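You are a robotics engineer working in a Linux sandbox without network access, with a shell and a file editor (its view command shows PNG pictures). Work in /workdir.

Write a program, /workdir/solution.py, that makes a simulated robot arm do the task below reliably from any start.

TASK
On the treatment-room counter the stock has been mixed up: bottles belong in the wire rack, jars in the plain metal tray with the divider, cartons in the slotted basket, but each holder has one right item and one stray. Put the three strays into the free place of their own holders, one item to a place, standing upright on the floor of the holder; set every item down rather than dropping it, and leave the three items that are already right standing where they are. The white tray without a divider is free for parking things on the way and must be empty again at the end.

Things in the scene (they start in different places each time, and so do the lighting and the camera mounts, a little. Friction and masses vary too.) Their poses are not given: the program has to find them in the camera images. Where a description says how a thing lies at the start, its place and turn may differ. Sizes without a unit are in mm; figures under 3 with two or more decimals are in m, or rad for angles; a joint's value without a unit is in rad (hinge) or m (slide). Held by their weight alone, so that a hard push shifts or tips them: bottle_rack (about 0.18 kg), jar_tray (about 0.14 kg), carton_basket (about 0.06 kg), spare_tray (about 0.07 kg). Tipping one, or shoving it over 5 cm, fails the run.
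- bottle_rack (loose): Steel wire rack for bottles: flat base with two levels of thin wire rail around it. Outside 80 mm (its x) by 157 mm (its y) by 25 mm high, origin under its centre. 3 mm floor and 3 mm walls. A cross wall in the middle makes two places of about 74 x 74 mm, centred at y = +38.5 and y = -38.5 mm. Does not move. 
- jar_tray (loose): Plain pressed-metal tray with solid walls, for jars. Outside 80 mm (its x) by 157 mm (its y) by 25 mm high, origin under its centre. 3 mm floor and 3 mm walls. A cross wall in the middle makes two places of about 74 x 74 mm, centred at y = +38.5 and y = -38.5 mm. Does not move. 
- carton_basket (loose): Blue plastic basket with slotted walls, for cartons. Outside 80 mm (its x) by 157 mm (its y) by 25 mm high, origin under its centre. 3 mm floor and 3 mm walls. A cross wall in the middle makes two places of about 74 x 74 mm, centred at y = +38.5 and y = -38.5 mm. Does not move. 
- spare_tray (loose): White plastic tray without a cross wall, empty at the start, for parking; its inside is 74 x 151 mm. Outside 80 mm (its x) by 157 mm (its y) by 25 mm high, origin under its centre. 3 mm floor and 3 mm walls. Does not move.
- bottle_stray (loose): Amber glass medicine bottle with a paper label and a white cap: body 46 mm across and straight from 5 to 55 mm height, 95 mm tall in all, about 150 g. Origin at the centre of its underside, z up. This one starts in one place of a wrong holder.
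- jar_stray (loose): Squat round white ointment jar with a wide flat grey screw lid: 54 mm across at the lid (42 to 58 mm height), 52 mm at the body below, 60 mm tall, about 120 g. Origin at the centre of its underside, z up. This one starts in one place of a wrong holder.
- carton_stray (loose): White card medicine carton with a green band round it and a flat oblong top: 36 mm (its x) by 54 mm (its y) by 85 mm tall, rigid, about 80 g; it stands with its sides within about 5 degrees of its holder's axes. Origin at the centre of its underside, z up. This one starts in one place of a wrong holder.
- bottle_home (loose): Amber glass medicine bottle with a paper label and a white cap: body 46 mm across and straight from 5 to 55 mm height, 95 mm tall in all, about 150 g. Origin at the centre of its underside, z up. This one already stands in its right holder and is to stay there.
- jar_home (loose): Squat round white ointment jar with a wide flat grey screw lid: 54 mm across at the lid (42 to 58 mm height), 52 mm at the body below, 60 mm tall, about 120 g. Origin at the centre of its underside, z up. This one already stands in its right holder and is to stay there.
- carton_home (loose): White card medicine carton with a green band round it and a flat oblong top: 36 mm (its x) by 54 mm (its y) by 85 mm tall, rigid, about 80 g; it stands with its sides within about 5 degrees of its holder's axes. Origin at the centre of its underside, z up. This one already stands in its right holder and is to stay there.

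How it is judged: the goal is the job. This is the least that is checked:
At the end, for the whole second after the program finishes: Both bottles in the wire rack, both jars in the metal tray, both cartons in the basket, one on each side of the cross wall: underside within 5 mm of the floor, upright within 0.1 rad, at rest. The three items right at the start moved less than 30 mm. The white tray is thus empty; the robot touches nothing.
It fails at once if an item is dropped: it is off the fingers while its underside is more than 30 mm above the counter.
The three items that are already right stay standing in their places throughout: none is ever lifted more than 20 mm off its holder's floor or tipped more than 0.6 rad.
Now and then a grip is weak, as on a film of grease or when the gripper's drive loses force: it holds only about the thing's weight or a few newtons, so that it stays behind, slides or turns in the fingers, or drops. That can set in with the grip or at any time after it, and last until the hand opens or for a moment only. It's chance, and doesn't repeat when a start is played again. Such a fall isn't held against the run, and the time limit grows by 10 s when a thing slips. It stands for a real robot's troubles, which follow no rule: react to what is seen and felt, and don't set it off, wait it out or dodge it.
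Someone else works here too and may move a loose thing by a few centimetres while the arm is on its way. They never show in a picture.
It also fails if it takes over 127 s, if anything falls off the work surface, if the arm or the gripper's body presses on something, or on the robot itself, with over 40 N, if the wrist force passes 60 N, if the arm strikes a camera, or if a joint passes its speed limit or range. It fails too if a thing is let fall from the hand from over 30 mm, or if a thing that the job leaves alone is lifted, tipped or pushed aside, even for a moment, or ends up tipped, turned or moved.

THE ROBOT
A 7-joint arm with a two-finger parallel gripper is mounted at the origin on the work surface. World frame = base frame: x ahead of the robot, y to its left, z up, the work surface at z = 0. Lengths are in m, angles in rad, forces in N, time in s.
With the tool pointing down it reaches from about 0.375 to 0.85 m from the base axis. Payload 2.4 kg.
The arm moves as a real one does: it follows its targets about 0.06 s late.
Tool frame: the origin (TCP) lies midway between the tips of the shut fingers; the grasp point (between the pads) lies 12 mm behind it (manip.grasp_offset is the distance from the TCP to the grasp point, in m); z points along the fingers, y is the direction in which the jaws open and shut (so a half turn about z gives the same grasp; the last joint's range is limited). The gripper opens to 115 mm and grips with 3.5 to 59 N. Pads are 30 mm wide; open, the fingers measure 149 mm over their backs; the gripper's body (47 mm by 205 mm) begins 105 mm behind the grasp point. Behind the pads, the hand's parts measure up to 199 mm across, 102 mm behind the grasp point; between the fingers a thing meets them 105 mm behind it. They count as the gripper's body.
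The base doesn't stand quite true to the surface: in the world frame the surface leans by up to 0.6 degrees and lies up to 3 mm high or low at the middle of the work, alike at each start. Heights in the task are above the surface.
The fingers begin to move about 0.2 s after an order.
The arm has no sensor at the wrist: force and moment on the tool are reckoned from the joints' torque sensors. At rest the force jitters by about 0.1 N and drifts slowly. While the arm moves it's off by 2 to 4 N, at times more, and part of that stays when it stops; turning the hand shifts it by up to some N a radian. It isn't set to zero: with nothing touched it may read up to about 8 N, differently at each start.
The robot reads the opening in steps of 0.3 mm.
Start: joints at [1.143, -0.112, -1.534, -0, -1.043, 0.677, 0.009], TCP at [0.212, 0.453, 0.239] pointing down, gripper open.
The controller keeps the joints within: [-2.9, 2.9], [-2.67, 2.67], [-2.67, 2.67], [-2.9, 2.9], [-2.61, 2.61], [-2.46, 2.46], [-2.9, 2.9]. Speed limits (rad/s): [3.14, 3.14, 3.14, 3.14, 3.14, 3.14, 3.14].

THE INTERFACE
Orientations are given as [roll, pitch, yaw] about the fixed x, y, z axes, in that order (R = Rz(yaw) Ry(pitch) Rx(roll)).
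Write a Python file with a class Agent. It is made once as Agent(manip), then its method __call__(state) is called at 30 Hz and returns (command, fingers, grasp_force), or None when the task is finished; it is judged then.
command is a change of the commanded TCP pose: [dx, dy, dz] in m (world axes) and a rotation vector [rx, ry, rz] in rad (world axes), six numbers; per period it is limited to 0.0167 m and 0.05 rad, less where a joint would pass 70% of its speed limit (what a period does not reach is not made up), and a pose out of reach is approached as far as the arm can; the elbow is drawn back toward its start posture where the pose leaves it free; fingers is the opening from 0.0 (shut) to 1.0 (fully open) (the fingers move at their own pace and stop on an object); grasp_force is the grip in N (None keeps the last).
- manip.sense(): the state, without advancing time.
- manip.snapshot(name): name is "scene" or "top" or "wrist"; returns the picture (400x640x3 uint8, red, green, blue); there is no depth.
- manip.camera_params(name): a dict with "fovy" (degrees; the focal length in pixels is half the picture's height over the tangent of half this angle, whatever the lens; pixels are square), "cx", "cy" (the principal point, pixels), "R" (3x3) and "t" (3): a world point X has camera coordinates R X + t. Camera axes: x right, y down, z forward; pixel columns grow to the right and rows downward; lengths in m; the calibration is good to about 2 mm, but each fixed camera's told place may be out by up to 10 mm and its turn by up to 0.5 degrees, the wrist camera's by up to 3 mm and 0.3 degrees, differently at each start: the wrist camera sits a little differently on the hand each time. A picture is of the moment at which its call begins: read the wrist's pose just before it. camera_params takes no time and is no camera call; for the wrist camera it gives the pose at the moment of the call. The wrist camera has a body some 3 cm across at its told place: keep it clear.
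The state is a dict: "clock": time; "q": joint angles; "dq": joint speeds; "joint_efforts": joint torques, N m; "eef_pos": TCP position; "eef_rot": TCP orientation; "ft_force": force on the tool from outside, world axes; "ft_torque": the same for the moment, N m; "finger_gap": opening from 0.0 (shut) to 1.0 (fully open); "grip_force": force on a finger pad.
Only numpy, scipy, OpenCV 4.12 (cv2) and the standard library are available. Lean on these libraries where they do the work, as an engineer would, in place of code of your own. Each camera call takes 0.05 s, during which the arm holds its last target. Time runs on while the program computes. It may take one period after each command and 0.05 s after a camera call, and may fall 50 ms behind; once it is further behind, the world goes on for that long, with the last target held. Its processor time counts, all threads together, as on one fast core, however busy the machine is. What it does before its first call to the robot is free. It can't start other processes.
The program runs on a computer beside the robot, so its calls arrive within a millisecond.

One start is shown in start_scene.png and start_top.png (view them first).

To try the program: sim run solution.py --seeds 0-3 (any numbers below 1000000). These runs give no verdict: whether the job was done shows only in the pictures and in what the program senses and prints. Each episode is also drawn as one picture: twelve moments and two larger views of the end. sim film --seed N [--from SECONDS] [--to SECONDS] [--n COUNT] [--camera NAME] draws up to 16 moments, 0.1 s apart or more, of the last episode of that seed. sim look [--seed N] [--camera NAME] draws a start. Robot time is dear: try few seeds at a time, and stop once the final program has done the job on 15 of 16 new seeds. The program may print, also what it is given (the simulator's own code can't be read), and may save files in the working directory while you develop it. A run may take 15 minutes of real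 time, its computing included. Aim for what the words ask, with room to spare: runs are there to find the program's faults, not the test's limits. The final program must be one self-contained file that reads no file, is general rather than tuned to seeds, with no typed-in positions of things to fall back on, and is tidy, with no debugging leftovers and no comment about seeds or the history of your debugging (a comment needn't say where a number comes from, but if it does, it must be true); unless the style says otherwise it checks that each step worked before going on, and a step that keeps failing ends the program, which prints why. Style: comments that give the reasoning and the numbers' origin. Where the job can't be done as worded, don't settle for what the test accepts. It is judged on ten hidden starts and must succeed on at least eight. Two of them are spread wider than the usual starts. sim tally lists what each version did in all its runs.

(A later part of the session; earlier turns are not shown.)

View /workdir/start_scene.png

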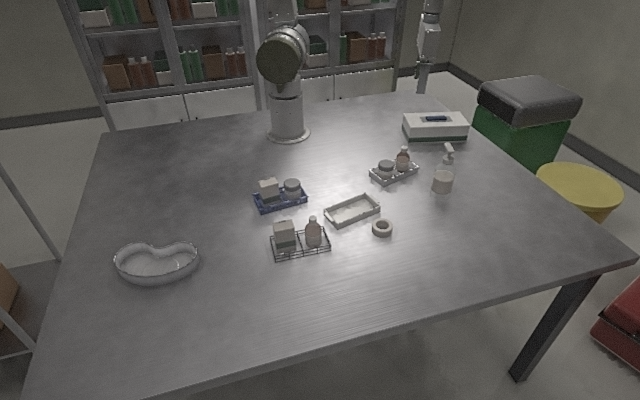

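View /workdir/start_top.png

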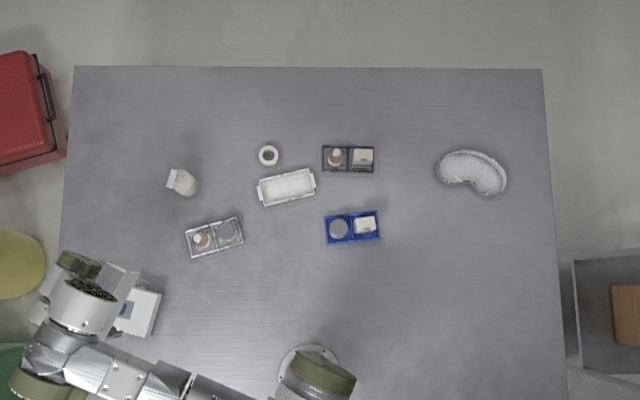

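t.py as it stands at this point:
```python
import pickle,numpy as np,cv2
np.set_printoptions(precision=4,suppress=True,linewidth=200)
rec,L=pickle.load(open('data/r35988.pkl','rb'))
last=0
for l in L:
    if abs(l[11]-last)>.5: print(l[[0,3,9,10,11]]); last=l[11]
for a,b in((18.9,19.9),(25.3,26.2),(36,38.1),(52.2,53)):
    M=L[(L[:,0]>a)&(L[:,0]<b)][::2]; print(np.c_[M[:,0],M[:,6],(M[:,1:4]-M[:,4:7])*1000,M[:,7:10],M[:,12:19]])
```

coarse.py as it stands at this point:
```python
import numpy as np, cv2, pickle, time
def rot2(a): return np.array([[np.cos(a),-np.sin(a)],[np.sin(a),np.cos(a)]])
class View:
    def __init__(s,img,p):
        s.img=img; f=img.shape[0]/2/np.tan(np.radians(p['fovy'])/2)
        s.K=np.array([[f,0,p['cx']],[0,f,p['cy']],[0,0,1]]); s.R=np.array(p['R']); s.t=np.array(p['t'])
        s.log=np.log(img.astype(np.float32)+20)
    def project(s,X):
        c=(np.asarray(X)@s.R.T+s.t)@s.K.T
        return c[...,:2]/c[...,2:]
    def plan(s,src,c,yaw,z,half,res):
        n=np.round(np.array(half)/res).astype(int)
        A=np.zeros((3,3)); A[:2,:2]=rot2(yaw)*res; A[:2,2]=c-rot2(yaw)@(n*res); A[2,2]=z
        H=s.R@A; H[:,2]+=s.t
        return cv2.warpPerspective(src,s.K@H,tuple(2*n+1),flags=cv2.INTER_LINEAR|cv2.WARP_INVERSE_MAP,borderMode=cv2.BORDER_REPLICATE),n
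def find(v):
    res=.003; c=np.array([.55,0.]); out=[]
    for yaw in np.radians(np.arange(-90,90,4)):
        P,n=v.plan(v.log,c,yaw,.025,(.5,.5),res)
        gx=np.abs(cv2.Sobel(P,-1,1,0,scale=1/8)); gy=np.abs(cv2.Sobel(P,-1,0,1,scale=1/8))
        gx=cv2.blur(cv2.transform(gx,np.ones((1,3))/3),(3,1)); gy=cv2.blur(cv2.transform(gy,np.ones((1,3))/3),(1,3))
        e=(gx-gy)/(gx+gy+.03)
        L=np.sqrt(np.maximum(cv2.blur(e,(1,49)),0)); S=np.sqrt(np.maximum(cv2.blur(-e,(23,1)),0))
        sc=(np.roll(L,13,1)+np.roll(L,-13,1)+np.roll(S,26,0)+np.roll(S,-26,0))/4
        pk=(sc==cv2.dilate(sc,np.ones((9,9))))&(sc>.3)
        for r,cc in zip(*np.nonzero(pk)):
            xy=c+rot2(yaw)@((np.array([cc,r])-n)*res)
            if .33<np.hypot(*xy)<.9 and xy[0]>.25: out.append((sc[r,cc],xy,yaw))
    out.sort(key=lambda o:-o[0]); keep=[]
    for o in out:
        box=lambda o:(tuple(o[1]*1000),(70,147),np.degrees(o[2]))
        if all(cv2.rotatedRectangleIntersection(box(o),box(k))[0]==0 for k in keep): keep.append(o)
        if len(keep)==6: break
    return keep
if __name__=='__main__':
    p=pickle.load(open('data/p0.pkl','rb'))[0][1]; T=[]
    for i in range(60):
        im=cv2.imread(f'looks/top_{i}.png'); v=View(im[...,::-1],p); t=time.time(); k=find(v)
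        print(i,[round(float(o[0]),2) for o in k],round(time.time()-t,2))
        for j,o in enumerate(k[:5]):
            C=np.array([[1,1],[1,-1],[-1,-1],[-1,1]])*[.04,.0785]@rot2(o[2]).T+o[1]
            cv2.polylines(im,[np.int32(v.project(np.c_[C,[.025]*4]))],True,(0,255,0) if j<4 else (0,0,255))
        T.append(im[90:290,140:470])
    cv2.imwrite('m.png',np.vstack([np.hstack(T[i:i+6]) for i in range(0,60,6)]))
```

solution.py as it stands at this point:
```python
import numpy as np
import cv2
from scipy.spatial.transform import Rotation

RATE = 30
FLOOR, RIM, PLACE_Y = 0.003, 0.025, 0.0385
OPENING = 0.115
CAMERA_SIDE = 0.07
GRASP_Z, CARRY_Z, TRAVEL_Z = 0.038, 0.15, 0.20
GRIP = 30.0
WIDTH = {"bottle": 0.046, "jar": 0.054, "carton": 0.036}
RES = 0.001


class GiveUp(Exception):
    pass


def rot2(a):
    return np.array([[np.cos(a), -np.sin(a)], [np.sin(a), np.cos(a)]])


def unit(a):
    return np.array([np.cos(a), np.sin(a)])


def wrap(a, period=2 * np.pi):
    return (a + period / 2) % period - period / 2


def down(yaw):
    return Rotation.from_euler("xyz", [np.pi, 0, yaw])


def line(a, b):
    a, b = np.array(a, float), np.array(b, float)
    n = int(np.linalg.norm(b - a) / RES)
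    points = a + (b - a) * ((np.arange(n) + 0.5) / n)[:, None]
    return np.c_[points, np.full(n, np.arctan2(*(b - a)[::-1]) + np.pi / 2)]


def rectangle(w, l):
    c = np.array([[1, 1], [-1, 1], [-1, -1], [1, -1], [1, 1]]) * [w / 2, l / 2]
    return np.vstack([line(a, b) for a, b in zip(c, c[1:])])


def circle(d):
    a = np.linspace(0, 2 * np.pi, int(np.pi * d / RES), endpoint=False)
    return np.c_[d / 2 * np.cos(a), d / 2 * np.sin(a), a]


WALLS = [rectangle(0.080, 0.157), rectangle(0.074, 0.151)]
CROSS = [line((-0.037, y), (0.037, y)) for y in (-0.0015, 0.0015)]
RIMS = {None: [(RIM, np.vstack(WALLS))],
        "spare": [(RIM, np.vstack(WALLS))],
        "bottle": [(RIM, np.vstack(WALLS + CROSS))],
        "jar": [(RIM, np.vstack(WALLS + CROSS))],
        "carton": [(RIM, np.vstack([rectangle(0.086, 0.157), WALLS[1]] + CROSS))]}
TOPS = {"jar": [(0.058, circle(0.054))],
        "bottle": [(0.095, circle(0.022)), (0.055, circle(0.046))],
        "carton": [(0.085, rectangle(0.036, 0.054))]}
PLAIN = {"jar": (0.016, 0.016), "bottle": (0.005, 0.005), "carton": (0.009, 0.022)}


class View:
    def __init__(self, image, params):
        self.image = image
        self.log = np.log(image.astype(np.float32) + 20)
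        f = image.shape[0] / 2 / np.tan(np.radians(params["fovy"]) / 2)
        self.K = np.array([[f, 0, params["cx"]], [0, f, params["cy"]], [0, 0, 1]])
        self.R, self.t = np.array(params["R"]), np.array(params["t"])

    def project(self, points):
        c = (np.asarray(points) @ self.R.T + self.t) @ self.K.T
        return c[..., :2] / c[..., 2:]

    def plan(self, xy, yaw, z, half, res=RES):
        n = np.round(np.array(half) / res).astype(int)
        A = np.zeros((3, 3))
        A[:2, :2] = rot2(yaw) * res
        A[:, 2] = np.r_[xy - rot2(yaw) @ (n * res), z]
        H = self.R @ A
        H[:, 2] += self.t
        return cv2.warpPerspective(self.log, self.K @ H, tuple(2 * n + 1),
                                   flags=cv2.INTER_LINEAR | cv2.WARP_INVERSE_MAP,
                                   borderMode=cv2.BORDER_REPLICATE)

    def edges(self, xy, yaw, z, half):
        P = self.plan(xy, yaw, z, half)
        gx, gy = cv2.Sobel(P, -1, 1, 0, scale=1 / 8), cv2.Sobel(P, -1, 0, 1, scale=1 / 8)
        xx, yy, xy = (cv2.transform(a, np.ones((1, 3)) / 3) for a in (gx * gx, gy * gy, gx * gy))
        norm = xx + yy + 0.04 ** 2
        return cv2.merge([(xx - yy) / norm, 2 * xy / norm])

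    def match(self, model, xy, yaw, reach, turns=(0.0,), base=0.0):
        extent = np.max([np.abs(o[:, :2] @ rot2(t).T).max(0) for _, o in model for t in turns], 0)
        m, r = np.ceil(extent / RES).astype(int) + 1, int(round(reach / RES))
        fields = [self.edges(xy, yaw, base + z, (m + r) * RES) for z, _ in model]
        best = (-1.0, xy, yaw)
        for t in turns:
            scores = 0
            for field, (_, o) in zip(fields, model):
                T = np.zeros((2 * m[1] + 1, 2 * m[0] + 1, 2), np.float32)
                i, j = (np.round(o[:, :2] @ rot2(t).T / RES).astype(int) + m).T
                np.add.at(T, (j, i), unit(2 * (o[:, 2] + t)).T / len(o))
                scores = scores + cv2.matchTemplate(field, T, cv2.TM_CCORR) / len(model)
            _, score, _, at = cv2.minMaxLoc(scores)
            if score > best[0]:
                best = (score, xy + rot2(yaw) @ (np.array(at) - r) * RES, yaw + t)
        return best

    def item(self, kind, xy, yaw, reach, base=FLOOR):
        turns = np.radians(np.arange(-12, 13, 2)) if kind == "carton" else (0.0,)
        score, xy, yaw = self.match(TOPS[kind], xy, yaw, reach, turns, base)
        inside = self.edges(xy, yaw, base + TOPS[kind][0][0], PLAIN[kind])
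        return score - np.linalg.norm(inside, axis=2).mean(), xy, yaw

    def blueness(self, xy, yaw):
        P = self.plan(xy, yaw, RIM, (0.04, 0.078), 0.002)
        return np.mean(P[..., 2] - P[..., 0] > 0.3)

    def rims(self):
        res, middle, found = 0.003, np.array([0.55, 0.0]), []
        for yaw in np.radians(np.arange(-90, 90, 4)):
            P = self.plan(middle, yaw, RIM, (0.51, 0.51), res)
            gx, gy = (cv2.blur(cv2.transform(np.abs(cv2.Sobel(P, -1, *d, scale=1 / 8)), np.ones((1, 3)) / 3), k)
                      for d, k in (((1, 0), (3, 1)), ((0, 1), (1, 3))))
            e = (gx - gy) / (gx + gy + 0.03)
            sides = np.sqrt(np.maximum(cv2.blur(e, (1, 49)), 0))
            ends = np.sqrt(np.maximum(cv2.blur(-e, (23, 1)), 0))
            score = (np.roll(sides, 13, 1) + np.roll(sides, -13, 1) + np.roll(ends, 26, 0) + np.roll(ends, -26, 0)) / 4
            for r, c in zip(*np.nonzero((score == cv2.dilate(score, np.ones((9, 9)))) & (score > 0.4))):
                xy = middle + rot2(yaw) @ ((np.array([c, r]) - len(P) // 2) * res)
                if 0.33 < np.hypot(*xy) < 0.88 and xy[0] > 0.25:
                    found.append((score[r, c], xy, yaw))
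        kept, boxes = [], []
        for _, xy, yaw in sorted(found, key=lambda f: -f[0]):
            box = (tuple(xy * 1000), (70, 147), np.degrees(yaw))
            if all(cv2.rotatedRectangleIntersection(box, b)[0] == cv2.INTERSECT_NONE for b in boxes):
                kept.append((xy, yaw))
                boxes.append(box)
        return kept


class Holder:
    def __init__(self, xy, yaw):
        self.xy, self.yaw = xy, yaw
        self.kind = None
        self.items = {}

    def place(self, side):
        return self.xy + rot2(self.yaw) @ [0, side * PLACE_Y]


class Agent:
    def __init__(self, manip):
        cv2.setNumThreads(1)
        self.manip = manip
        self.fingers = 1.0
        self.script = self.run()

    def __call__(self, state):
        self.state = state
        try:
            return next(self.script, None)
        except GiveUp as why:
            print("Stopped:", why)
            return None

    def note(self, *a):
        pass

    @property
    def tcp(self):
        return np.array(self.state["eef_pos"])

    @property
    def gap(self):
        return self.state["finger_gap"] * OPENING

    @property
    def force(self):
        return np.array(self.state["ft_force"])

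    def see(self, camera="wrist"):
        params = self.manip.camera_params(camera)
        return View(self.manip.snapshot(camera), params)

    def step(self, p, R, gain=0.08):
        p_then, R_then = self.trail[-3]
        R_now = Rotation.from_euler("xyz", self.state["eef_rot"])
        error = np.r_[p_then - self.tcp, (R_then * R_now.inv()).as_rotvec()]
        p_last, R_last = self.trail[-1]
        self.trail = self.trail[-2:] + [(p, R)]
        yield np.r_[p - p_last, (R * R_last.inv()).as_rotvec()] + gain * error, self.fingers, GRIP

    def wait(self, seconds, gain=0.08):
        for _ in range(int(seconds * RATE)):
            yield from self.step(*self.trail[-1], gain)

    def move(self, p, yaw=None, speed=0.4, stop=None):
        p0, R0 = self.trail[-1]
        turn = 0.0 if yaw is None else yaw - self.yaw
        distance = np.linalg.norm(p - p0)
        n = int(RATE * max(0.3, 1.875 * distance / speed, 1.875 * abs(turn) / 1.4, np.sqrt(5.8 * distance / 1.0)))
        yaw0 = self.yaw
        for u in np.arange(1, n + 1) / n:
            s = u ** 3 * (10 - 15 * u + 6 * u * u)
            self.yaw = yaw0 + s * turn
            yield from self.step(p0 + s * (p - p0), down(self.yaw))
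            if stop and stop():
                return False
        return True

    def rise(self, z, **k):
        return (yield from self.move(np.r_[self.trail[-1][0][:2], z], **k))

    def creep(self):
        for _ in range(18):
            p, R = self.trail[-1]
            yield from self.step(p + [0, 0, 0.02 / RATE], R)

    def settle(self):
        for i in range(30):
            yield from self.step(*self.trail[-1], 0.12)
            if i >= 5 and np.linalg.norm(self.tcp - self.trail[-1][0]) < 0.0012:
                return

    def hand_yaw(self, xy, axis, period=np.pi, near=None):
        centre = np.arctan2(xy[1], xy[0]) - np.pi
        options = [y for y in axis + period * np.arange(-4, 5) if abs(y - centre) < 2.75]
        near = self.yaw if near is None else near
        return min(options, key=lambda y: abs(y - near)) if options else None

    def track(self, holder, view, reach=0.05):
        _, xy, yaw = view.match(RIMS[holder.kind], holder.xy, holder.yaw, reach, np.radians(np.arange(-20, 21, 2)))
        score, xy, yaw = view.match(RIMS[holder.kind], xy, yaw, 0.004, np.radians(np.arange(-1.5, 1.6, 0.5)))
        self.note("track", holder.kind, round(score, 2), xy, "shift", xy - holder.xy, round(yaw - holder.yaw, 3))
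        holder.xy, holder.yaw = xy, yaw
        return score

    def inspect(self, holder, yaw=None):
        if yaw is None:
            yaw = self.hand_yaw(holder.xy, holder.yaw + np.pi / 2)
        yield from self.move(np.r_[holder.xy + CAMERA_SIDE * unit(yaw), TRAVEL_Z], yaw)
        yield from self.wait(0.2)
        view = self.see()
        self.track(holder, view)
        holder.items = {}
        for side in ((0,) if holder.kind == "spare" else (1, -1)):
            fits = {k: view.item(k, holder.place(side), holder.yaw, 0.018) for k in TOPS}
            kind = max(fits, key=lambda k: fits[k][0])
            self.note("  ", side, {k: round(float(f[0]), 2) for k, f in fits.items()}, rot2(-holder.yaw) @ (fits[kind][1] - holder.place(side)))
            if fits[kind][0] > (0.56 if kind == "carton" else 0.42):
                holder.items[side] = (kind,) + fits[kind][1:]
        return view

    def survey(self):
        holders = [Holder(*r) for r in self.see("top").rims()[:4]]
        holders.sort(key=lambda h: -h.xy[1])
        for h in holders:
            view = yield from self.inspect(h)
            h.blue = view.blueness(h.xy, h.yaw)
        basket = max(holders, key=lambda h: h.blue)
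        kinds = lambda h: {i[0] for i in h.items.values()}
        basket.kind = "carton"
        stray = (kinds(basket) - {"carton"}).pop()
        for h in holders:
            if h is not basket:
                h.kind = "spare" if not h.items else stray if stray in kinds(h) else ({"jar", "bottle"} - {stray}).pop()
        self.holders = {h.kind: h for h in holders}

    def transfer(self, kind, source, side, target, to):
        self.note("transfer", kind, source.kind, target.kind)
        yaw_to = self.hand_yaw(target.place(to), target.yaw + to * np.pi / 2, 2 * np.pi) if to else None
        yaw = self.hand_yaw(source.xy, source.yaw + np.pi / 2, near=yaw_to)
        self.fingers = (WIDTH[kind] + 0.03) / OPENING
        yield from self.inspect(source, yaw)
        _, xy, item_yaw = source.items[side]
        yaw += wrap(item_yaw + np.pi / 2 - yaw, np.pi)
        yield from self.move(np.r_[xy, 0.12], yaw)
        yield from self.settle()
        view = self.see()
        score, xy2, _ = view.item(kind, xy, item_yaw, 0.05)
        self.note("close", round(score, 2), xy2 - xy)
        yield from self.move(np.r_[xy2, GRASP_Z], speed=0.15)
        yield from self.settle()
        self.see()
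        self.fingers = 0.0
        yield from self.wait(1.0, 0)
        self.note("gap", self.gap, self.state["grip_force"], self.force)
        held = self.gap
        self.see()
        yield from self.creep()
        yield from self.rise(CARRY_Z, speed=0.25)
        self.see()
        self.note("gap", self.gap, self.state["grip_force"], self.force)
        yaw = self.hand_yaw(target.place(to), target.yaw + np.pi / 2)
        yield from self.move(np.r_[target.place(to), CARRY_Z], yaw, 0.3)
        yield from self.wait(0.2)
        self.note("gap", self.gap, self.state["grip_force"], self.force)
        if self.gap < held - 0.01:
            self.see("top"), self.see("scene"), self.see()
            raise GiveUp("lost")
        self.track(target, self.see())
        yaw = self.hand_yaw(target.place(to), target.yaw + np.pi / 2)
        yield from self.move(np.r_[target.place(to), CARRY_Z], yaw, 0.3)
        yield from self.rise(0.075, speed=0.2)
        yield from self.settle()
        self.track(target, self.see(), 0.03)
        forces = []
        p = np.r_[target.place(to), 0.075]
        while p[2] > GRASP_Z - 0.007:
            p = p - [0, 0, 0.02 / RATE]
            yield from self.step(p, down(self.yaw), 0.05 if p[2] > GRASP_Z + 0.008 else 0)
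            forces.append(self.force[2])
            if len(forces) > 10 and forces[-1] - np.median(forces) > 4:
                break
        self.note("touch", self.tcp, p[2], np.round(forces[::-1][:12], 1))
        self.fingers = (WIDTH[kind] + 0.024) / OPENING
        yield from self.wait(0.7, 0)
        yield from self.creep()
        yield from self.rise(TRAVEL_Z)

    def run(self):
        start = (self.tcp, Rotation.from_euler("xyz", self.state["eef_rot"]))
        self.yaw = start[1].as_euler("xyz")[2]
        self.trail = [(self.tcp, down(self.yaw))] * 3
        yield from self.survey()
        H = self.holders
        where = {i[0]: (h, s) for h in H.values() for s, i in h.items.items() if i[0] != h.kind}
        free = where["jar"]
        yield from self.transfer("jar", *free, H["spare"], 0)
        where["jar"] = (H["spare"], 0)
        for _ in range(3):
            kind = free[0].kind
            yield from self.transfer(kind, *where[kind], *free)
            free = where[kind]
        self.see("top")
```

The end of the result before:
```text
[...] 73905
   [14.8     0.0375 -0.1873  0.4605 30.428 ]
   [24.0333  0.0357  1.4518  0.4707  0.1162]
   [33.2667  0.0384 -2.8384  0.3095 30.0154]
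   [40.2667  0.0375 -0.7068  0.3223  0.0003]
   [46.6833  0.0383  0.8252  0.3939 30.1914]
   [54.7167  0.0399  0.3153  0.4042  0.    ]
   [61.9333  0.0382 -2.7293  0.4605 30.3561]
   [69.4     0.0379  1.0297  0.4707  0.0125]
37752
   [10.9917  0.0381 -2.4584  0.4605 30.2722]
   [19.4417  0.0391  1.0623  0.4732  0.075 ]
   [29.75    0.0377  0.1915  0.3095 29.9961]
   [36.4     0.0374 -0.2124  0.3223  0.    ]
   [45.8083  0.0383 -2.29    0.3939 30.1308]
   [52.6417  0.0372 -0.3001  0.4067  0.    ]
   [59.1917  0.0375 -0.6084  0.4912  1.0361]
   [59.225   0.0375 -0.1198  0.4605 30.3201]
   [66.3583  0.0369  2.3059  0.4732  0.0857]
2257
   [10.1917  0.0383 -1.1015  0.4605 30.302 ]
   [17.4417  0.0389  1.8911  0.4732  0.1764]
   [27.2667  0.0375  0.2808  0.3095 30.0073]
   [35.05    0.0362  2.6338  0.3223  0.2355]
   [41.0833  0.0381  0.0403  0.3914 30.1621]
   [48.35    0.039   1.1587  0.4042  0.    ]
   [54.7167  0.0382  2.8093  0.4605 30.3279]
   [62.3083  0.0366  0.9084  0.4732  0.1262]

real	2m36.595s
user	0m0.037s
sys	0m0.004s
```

```bash
cd /workdir; grep "{'jar" out.txt | awk '{print $2,$4,$6,$8}' | tr '\n' '|'; cat > t.py <<'E'
import pickle,numpy as np,cv2
ids='19294 61493 84802 73905 37752 2257'.split()
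rows=[]
for i in ids:
    rec,L=pickle.load(open(f'data/r{i}.pkl','rb'))
    rows.append(np.hstack([cv2.resize(rec[j][3][30:330,220:410,::-1],None,fx=1.25,fy=1.25,interpolation=cv2.INTER_CUBIC) for j in (5,6,17,18,20,25,27,32)]))
cv2.imwrite('m.png',np.vstack(rows[:1]+rows[2:]))
E
python3 t.py
```

View /workdir/m.png

```text
1 0.03, 0.73, 0.14}|-1 0.12, 0.25, 0.81}|1 0.76, 0.15, 0.26}|-1 0.01, 0.2, 0.84}|1 0.16, 0.18, 0.43}|-1 0.21, 0.05, 0.19}|1 0.1, 0.72, 0.18}|-1 0.52, 0.19, 0.15}|1 0.74, 0.18, 0.25}|-1 0.13, 0.2, 0.83}|1 0.09, 0.68, 0.05}|-1 0.17, 0.2, 0.8}|1 0.1, 0.72, 0.18}|-1 0.45, 0.18, 0.21}|0 0.69, 0.16, 0.24}|1 0.09, 0.23, 0.83}|-1 0.79, 0.26, 0.12}|1 0.11, 0.19, 0.23}|-1 0.18, 0.09, 0.37}|1 0.05, 0.75, 0.12}|-1 0.61, 0.23, 0.27}|1 0.15, 0.24, 0.83}|-1 0.12, 0.8, 0.1}|1 0.24, 0.24, 0.7}|-1 0.87, 0.2, 0.18}|1 0.12, 0.25, 0.83}|-1 0.1, 0.79, 0.13}|1 0.16, 0.79, 0.15}|-1 0.49, 0.19, 0.36}|0 0.75, 0.18, 0.24}|1 0.29, 0.13, 0.5}|-1 0.26, 0.1, 0.37}|1 0.8, 0.23, 0.16}|-1 0.08, 0.26, 0.95}|1 0.6, 0.21, 0.3}|-1 0.23, 0.77, 0.15}|1 0.2, 0.72, 0.0}|-1 0.12, 0.21, 0.92}|1 0.83, 0.21, 0.15}|-1 0.23, 0.28, 0.89}|1 0.14, 0.68, 0.16}|-1 0.23, 0.26, 0.92}|1 0.63, 0.24, 0.24}|-1 0.21, 0.8, 0.15}|0 0.67, 0.15, 0.18}|1 0.58, 0.18, 0.19}|-1 0.12, 0.19, 0.85}|1 0.11, 0.22, 0.88}|-1 0.18, 0.64, 0.19}|1 0.1, 0.71, 0.15}|-1 0.62, 0.21, 0.18}|1 0.17, 0.1, 0.4}|-1 0.26, 0.19, 0.46}|1 0.56, 0.2, 0.19}|-1 0.07, 0.19, 0.86}|1 0.01, 0.22, 0.87}|-1 0.12, 0.65, 0.11}|1 0.04, 0.74, 0.06}|-1 0.56, 0.22, 0.21}|0 0.52, 0.21, 0.09}|1 0.15, 0.21, 0.42}|-1 0.24, 0.11, 0.29}|1 0.56, 0.2, 0.11}|-1 0.18, 0.75, 0.12}|1 0.16, 0.72, -0.02}|-1 0.03, 0.22, 0.74}|1 0.68, 0.23, 0.22}|-1 0.24, 0.25, 0.84}|1 0.72, 0.24, 0.11}|-1 0.28, 0.26, 0.85}|1 0.12, 0.73, 0.08}|-1 0.17, 0.16, 0.67}|1 0.52, 0.24, 0.25}|-1 0.19, 0.75, 0.11}|0 0.73, 0.19, 0.18}|1 0.28, -0.0, 0.35}|-1 0.17, -0.06, 0.15}|1 0.04, 0.2, 0.79}|-1 0.13, 0.74, 0.2}|1 0.06, 0.69, 0.19}|-1 0.55, 0.19, 0.33}|1 0.66, 0.23, 0.12}|-1 0.12, 0.19, 0.83}|1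 0.66, 0.22, 0.1}|-1 0.04, 0.2, 0.82}|1 0.05, 0.18, 0.75}|-1 0.11, 0.74, 0.12}|1 0.05, 0.71, 0.16}|-1 0.5, 0.19, 0.32}|0 0.59, 0.14, 0.1}|
```

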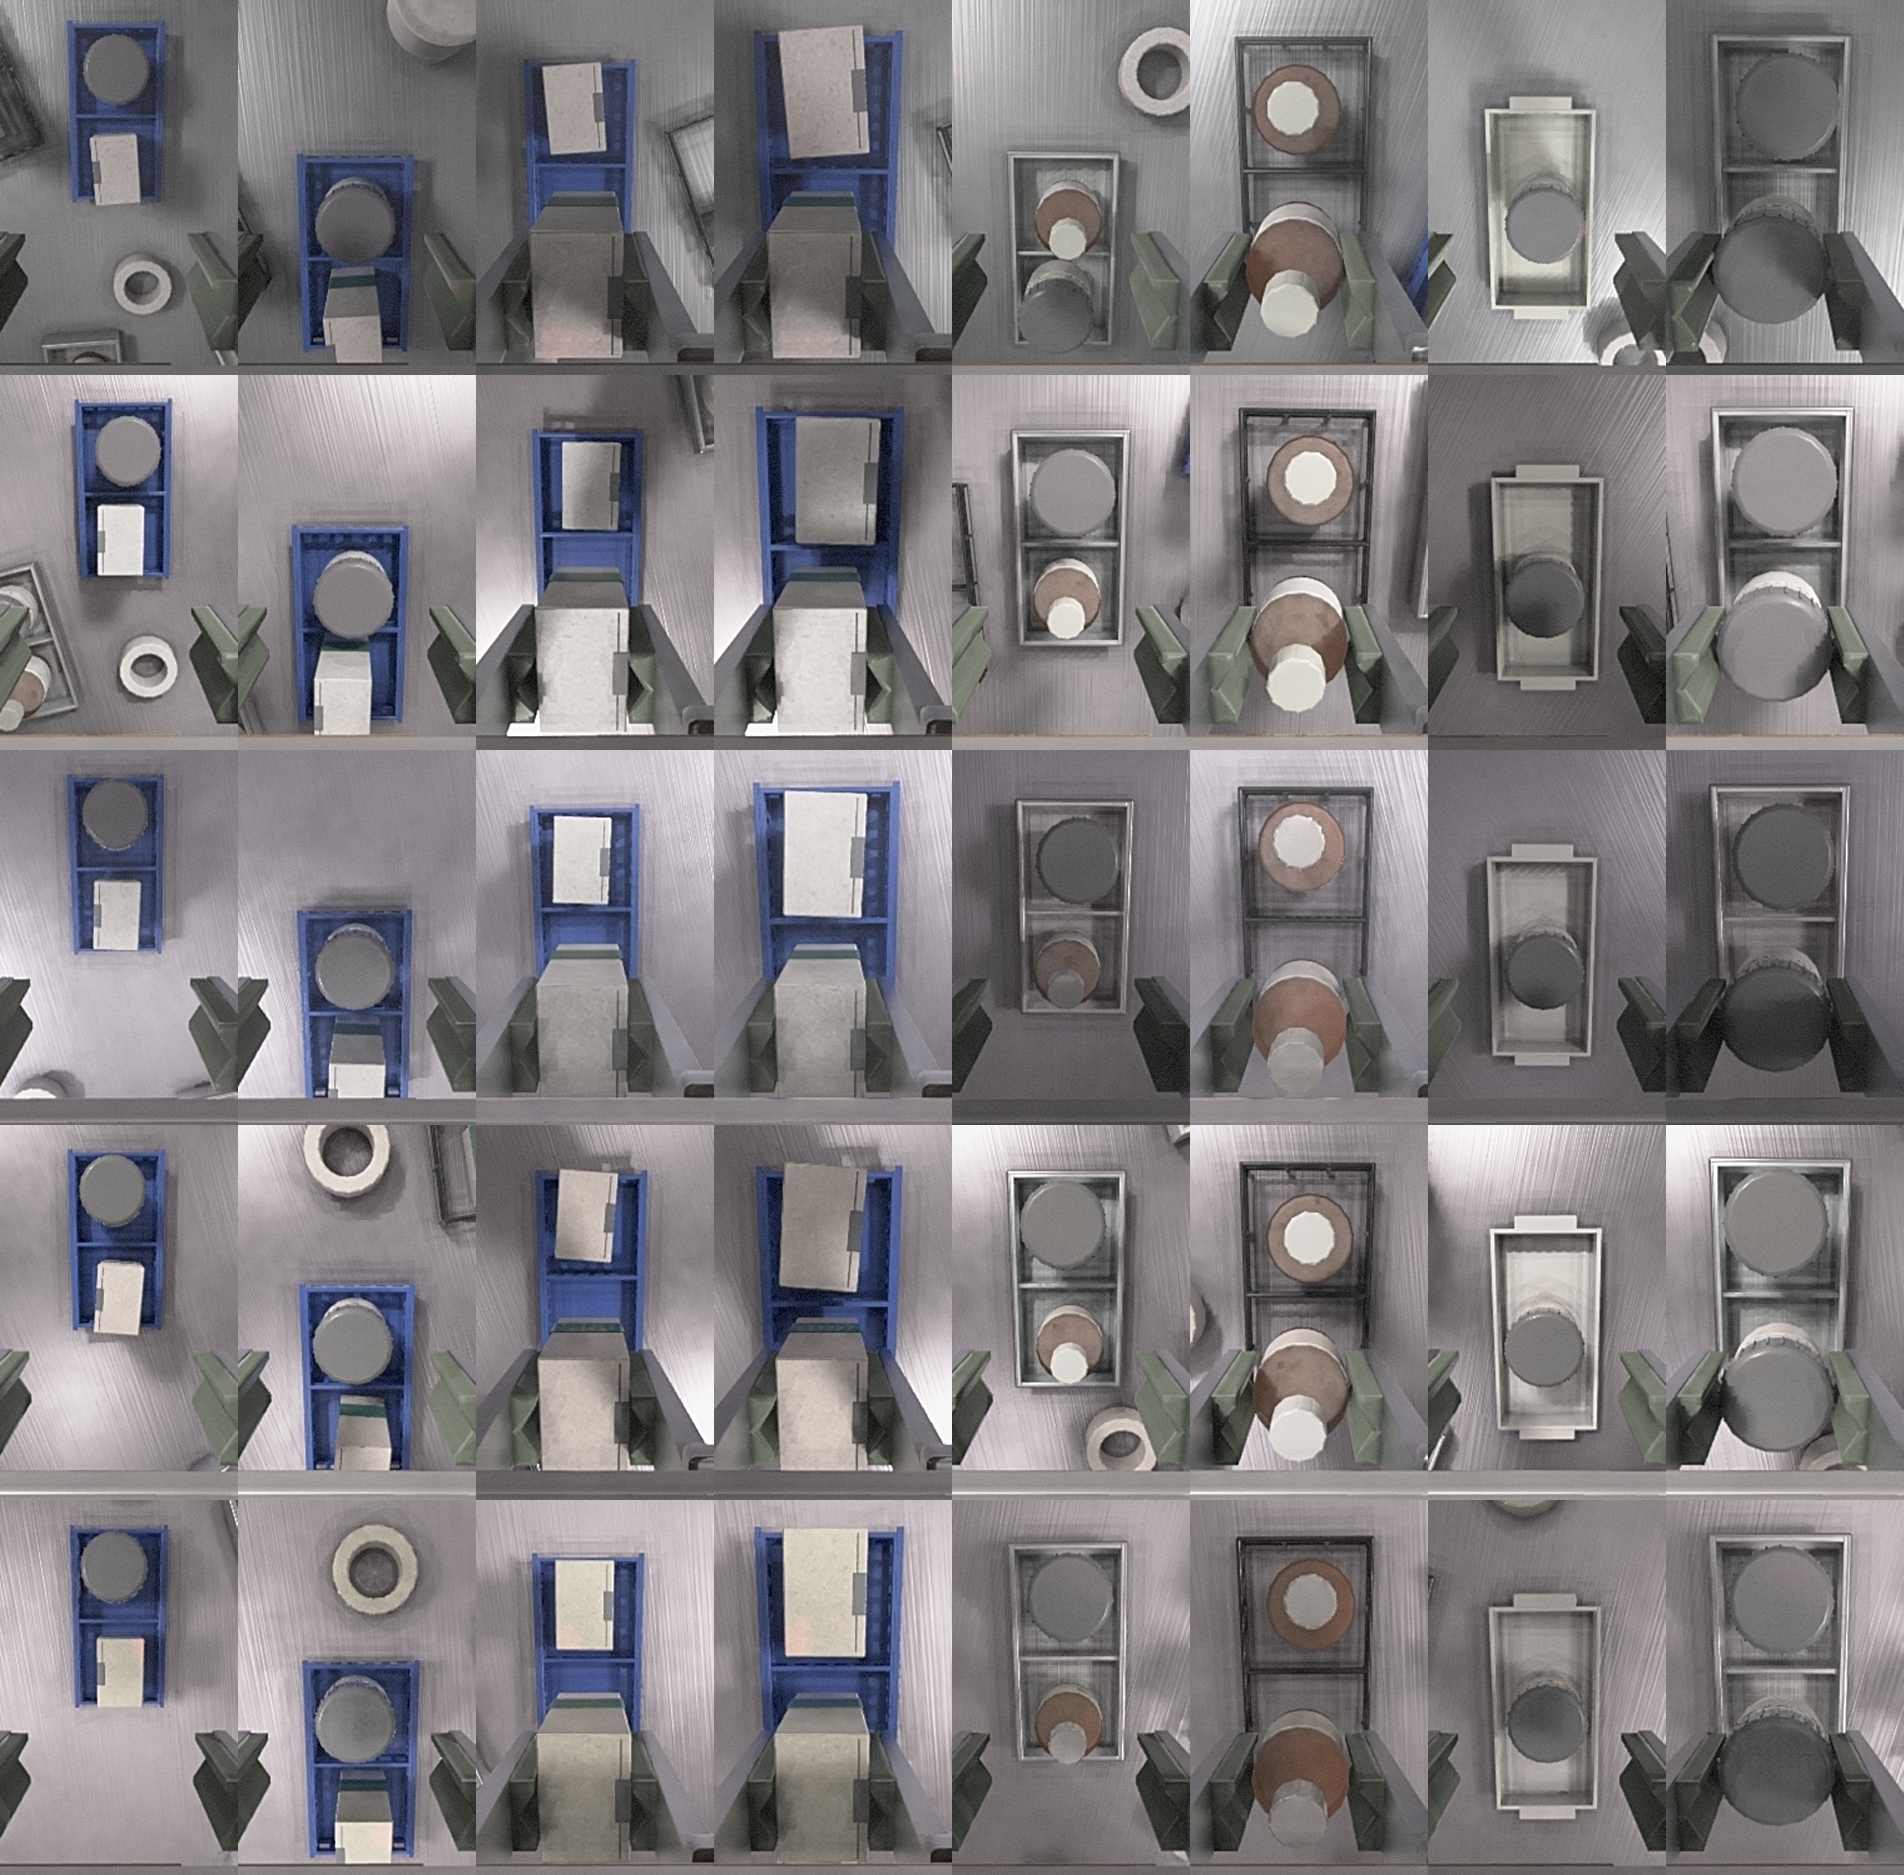

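```bash
cd /workdir; cat > t.py <<'E'
import pickle,numpy as np,cv2,solution as S
from solution import *
np.set_printoptions(precision=2,suppress=True,linewidth=200)
ids='19294 61493 84802 73905 37752 2257'.split()
R=[pickle.load(open(f'data/r{i}.pkl','rb'))[0] for i in ids]
def mk(eps,ch,blur):
    class V(View):
        def __init__(s,i,p):
            super().__init__(i,p)
            M=np.array([[1/3,1/3,1/3],[ch,0,-ch],[-ch/2,ch,-ch/2]])
            s.log=cv2.transform(s.log,M)
            if blur: s.log[...,1:]=cv2.GaussianBlur(s.log[...,1:],(0,0),blur)
        def edges(self, xy, yaw, z, half):
            P = self.plan(xy, yaw, z, half)
            gx, gy = cv2.Sobel(P, -1, 1, 0, scale=1 / 8), cv2.Sobel(P, -1, 0, 1, scale=1 / 8)
            xx, yy, xy = (cv2.transform(a, np.ones((1, 3))) for a in (gx * gx, gy * gy, gx * gy))
            norm = xx + yy + eps ** 2
            return cv2.merge([(xx - yy) / norm, 2 * xy / norm])
    return V
kinds=['jar','carton','bottle','jar']
for eps,ch,blur in [(.04,.4,0),(.025,.4,0),(.025,1,.7),(.025,2,1),(.015,1,.7),(.015,2,1)]:
    V=mk(eps,ch,blur); res={k:[] for k in TOPS}
    for rec in R:
        for t,k in enumerate(kinds):
            b=5+7*t; st=rec[b+3][2]; xy=st['eef_pos'][:2]; yaw=st['eef_rot'][2]+np.pi/2
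            for j in (b,b+1):
                v=V(rec[j][3],rec[j][1]); turns=np.radians(np.arange(-12,13,2))
                sc={q:v.match(TOPS[q],xy,yaw,.012,turns if q=='carton' else (0,),FLOOR)[0] for q in TOPS}
                far=max(v.match(TOPS[k],xy+.028*unit(a)*1.3,yaw,.02,turns if k=='carton' else (0,),FLOOR)[0] for a in yaw+np.arange(4)*np.pi/2)
                res[k].append([sc[k],far,max(s for q,s in sc.items() if q!=k)])
    print(eps,ch,blur)
    for k,r in res.items():
        r=np.array(r); print('  ',k,'true min/mean',np.r_[r[:,0].min(),r[:,0].mean()],'far max',r[:,1].max().round(2),'margin',np.r_[(r[:,0]-r[:,1]).min(),(r[:,0]-r[:,2]).min()])
V=mk(.025,1,.7)
for rec in R:
    for t,k in enumerate(kinds):
        b=5+7*t; out=[]
        for j in (b+3,b+4,b+5,b+6):
            v=V(rec[j][3],rec[j][1]); st=rec[j][2]; xy=st['eef_pos'][:2]; yaw=st['eef_rot'][2]+np.pi/2
            f=[(v.match(TOPS[k],xy,yaw,.01,(0,),st['eef_pos'][2]-h),h) for h in np.arange(.02,.09,.002)]
            (s,p,_),h=max(f,key=lambda a:a[0][0]); out+=[s,h*1000,*(rot2(-yaw)@(p-xy)*1000)]
        print(k.ljust(6),np.array(out))
E
python3 t.py
```

```text
0.04 0.4 0
   jar true min/mean [0.61 0.73] far max 0.42 margin [0.23 0.2 ]
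   bottle true min/mean [0.49 0.67] far max 0.28 margin [ 0.24 -0.05]
   carton true min/mean [0.67 0.82] far max 0.57 margin [0.18 0.3 ]
0.025 0.4 0
   jar true min/mean [0.64 0.77] far max 0.45 margin [0.25 0.2 ]
   bottle true min/mean [0.56 0.72] far max 0.31 margin [ 0.27 -0.04]
   carton true min/mean [0.72 0.86] far max 0.59 margin [0.23 0.33]
0.025 1 0.7
   jar true min/mean [0.64 0.8 ] far max 0.45 margin [0.25 0.21]
   bottle true min/mean [0.59 0.75] far max 0.31 margin [ 0.3  -0.01]
   carton true min/mean [0.72 0.86] far max 0.59 margin [0.23 0.33]
0.025 2 1
   jar true min/mean [0.66 0.83] far max 0.46 margin [0.25 0.22]
   bottle true min/mean [0.64 0.79] far max 0.3 margin [0.37 0.03]
   carton true min/mean [0.73 0.86] far max 0.59 margin [0.23 0.34]
0.015 1 0.7
   jar true min/mean [0.66 0.82] far max 0.49 margin [0.23 0.18]
   bottle true min/mean [0.63 0.78] far max 0.32 margin [0.33 0.  ]
   carton true min/mean [0.77 0.89] far max 0.6 margin [0.26 0.36]
0.015 2 1
   jar true min/mean [0.68 0.85] far max 0.49 margin [0.23 0.19]
   bottle true min/mean [0.68 0.82] far max 0.32 margin [0.39 0.04]
   carton true min/mean [0.78 0.89] far max 0.61 margin [0.26 0.37]
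jar    [ 0.79 38.   -5.   -4.    0.74 40.   -5.   -5.    0.69 42.   -5.   -5.    0.67 44.   -6.   -6.  ]
carton [ 0.91 36.   -4.   -0.    0.87 34.   -4.    1.    0.85 34.   -4.    1.    0.84 34.   -4.    1.  ]
bottle [ 0.63 38.   -4.   -2.    0.64 38.   -5.   -2.    0.68 40.   -5.   -3.    0.69 36.   -4.   -1.  ]
jar    [ 0.69 48.   -5.   -7.    0.74 46.   -5.   -6.    0.65 46.   -5.   -6.    0.67 44.   -5.   -5.  ]
jar    [ 0.87 40.   -2.   -1.    0.74 46.   -2.   -3.    0.72 56.   -2.   -9.    0.73 56.   -2.   -9.  ]
carton [ 0.93 40.   -2.   -4.    0.92 40.   -2.   -4.    0.84 38.   -2.   -2.    0.86 38.   -2.   -2.  ]
bottle [ 0.57 38.   -2.   -2.    0.61 38.   -2.   -2.    0.61 38.   -2.   -2.    0.61 38.   -2.   -2.  ]
jar    [ 0.83 52.   -1.   -9.    0.87 48.   -1.   -8.    0.86 46.   -1.   -7.    0.87 44.   -2.   -6.  ]
jar    [ 0.84 36.   -2.   -3.    0.75 28.   -1.    4.    0.75 40.   -2.   -5.    0.73 40.   -2.   -5.  ]
carton [ 0.86 34.   -2.    1.    0.85 36.   -2.   -1.    0.9  34.   -2.   -0.    0.92 34.   -2.   -0.  ]
bottle [ 0.6  38.   -2.   -1.    0.61 38.   -2.   -1.    0.61 38.   -2.   -1.    0.62 32.   -1.    2.  ]
jar    [ 0.67 38.   -1.   -3.    0.74 40.   -2.   -4.    0.74 38.   -2.   -3.    0.72 42.   -1.   -4.  ]
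jar    [ 0.75 46.   -4.   -6.    0.74 46.   -4.   -6.    0.74 38.   -2.   -2.    0.61 40.   -2.   -3.  ]
carton [ 0.72 44.   -2.   -2.    0.75 52.   -4.   -6.    0.67 40.   -2.    2.    0.69 44.   -2.   -2.  ]
bottle [ 0.5  38.   -2.   -5.    0.52 36.   -2.   -3.    0.56 40.   -2.   -6.    0.58 40.   -2.   -5.  ]
jar    [ 0.72 50.   -1.   -6.    0.73 44.   -1.   -4.    0.7  46.   -2.   -5.    0.7  46.   -2.   -5.  ]
jar    [ 0.8  42.   -2.   -4.    0.74 48.   -1.   -6.    0.72 50.   -2.   -7.    0.71 50.   -2.   -7.  ]
carton [ 0.9  60.   -5.   -9.    0.89 60.   -5.   -9.    0.89 60.   -5.   -9.    0.9  60.   -5.   -9.  ]
bottle [ 0.62 42.   -2.   -4.    0.58 40.   -2.   -3.    0.61 42.   -2.   -4.    0.6  42.   -2.   -4.  ]
jar    [ 0.66 50.   -2.   -8.    0.71 48.   -1.   -7.    0.73 46.   -1.   -6.    0.73 46.   -1.   -6.  ]
jar    [ 0.69 28.   -1.    6.    0.64 28.   -1.    6.    0.75 42.   -2.   -2.    0.65 40.   -2.   -2.  ]
carton [ 0.84 30.   -1.    1.    0.83 30.   -1.    2.    0.86 32.   -1.   -0.    0.82 34.   -1.    0.  ]
bottle [ 0.52 48.   -1.   -5.    0.53 48.   -1.   -5.    0.57 30.   -1.   -2.    0.55 30.   -1.   -2.  ]
jar    [ 0.68 36.   -1.   -1.    0.65 48.   -1.   -8.    0.67 38.   -1.   -3.    0.66 40.   -1.   -4.  ]
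```

```bash
cd /workdir; cp solution.py v1.py; python3 - <<'E'
s=open('v1.py').read()
head=s[:s.index('class Holder:')]
head=head.replace('''        self.log = np.log(image.astype(np.float32) + 20)
''','''        self.log = cv2.transform(np.log(image.astype(np.float32) + 20), OPPONENT)
        self.log[..., 1:] = cv2.GaussianBlur(self.log[..., 1:], (0, 0), 1)
''').replace('RES = 0.001\n','RES = 0.001\nOPPONENT = np.array([[1 / 3, 1 / 3, 1 / 3], [2, 0, -2], [-1, 2, -1]])\n')
head=head.replace('cv2.transform(a, np.ones((1, 3)) / 3) for a in (gx * gx','cv2.transform(a, np.ones((1, 3))) for a in (gx * gx').replace('0.04 ** 2','0.025 ** 2')
head=head.replace('P[..., 2] - P[..., 0] > 0.3','P[..., 1] < -0.6')
head=head.replace('np.ones((1, 3)) / 3), k)','np.array([[1, 0.15, 0.15]])), k)')
open('head.py','w').write(head)
E
cat > t.py <<'E'
import pickle,numpy as np,cv2,time,coarse
from head import *
np.set_printoptions(precision=2,suppress=True,linewidth=200)
p=pickle.load(open('data/p0.pkl','rb'))[0][1]
bad=0;T=[]
for i in range(60):
    im=cv2.imread(f'looks/top_{i}.png')[...,::-1]; v=View(im,p); k=v.rims(); ref=coarse.find(coarse.View(im,p))[:4]
    d=[min(np.linalg.norm(a[0]-r[1]) for a in k[:4]) for r in ref]
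    if max(d)>.008: print(i,np.array(d)*1000)
    if i%3==0:
        P=v.plan(np.array([.55,0]),0,.0,(.4,.6),.005)[...,0]
        e=np.abs(cv2.GaussianBlur(P,(0,0),.7)-cv2.GaussianBlur(P,(0,0),2.5))
        T.append(np.hstack([np.clip((P-4)*150,0,255),(e>.05)*255]).astype(np.uint8))
cv2.imwrite('m.png',np.vstack([np.hstack(T[i:i+5]) for i in range(0,20,5)]))
ids='19294 61493 84802 73905 37752 2257'.split()
for i in ids:
    rec=pickle.load(open(f'data/r{i}.pkl','rb'))[0]
    for j in range(1,5):
        v=View(rec[j][3],rec[j][1]); st=rec[j][2]; y=st['eef_rot'][2]; c=st['eef_pos'][:2]-.07*unit(y)
        s,xy,yaw=v.match(RIMS[None],c,y+np.pi/2,.04,np.radians(np.arange(-8,9,1)))
        print(round(s,2),v.blueness(xy,yaw).round(2),[np.array([v.item(k,xy+rot2(yaw)@[0,sd*PLACE_Y],yaw,.018)[0] for k in TOPS]) for sd in (1,-1)],
          np.array([v.match(RIMS[k],xy,yaw,.005,np.radians(np.arange(-2,3,1)))[0] for k in ('jar','carton')]))
E
python3 t.py | sed 's/array//g'
```

View /workdir/m.png

```text
0.79 0.0 [([ 0.07,  0.84, -0.  ], dtype=float32), ([0.05, 0.25, 0.79], dtype=float32)] [0.73 0.64]
0.61 0.36 [([0.79, 0.17, 0.12], dtype=float32), ([-0.1 ,  0.15,  0.77], dtype=float32)] [0.63 0.77]
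0.85 0.0 [([0.13, 0.19, 0.45], dtype=float32), ([0.21, 0.06, 0.39], dtype=float32)] [0.72 0.64]
0.88 0.0 [([0.17, 0.83, 0.05], dtype=float32), ([0.53, 0.19, 0.11], dtype=float32)] [0.88 0.78]
0.76 0.52 [([0.26, 0.27, 0.83], dtype=float32), ([ 0.84,  0.32, -0.01], dtype=float32)] [0.76 0.82]
0.86 0.0 [([0.09, 0.2 , 0.39], dtype=float32), ([ 0.26, -0.01,  0.34], dtype=float32)] [0.72 0.67]
0.9 0.0 [([ 0.06,  0.88, -0.03], dtype=float32), ([0.63, 0.2 , 0.24], dtype=float32)] [0.89 0.81]
0.8 0.0 [([0.12, 0.22, 0.81], dtype=float32), ([0.08, 0.91, 0.01], dtype=float32)] [0.77 0.7 ]
0.87 0.0 [([0.21, 0.08, 0.49], dtype=float32), ([0.21, 0.04, 0.4 ], dtype=float32)] [0.71 0.65]
0.84 0.5 [([0.85, 0.29, 0.28], dtype=float32), ([0.2 , 0.31, 0.92], dtype=float32)] [0.82 0.87]
0.9 0.0 [([0.65, 0.22, 0.21], dtype=float32), ([0.14, 0.86, 0.02], dtype=float32)] [0.91 0.84]
0.76 0.0 [([0.16, 0.84, 0.05], dtype=float32), ([0.09, 0.25, 0.9 ], dtype=float32)] [0.75 0.66]
0.73 0.49 [([ 0.72,  0.22, -0.06], dtype=float32), ([0.04, 0.17, 0.8 ], dtype=float32)] [0.77 0.83]
0.69 0.0 [([0.08, 0.16, 0.83], dtype=float32), ([0.13, 0.78, 0.06], dtype=float32)] [0.7  0.65]
0.87 0.0 [([0.11, 0.78, 0.1 ], dtype=float32), ([0.6 , 0.21, 0.09], dtype=float32)] [0.84 0.76]
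0.84 0.0 [([0.24, 0.03, 0.43], dtype=float32), ([0.18, 0.19, 0.54], dtype=float32)] [0.68 0.61]
0.88 0.0 [([0.23, 0.18, 0.38], dtype=float32), ([0.23, 0.03, 0.33], dtype=float32)] [0.74 0.68]
0.92 0.0 [([0.54, 0.16, 0.18], dtype=float32), ([0.16, 0.85, 0.01], dtype=float32)] [0.91 0.82]
0.65 0.0 [([ 0.12,  0.83, -0.06], dtype=float32), ([0.18, 0.22, 0.71], dtype=float32)] [0.68 0.63]
0.72 0.53 [([0.81, 0.28, 0.19], dtype=float32), ([0.19, 0.24, 0.82], dtype=float32)] [0.73 0.78]
0.84 0.0 [([0.23, 0.1 , 0.35], dtype=float32), ([ 0.13, -0.2 ,  0.36], dtype=float32)] [0.69 0.62]
0.77 0.0 [([0.02, 0.14, 0.75], dtype=float32), ([ 0.1 ,  0.81, -0.03], dtype=float32)] [0.73 0.65]
0.83 0.0 [([0.04, 0.81, 0.08], dtype=float32), ([0.51, 0.13, 0.24], dtype=float32)] [0.84 0.79]
0.67 0.47 [([ 0.76,  0.25, -0.01], dtype=float32), ([0.06, 0.24, 0.76], dtype=float32)] [0.67 0.76]
```

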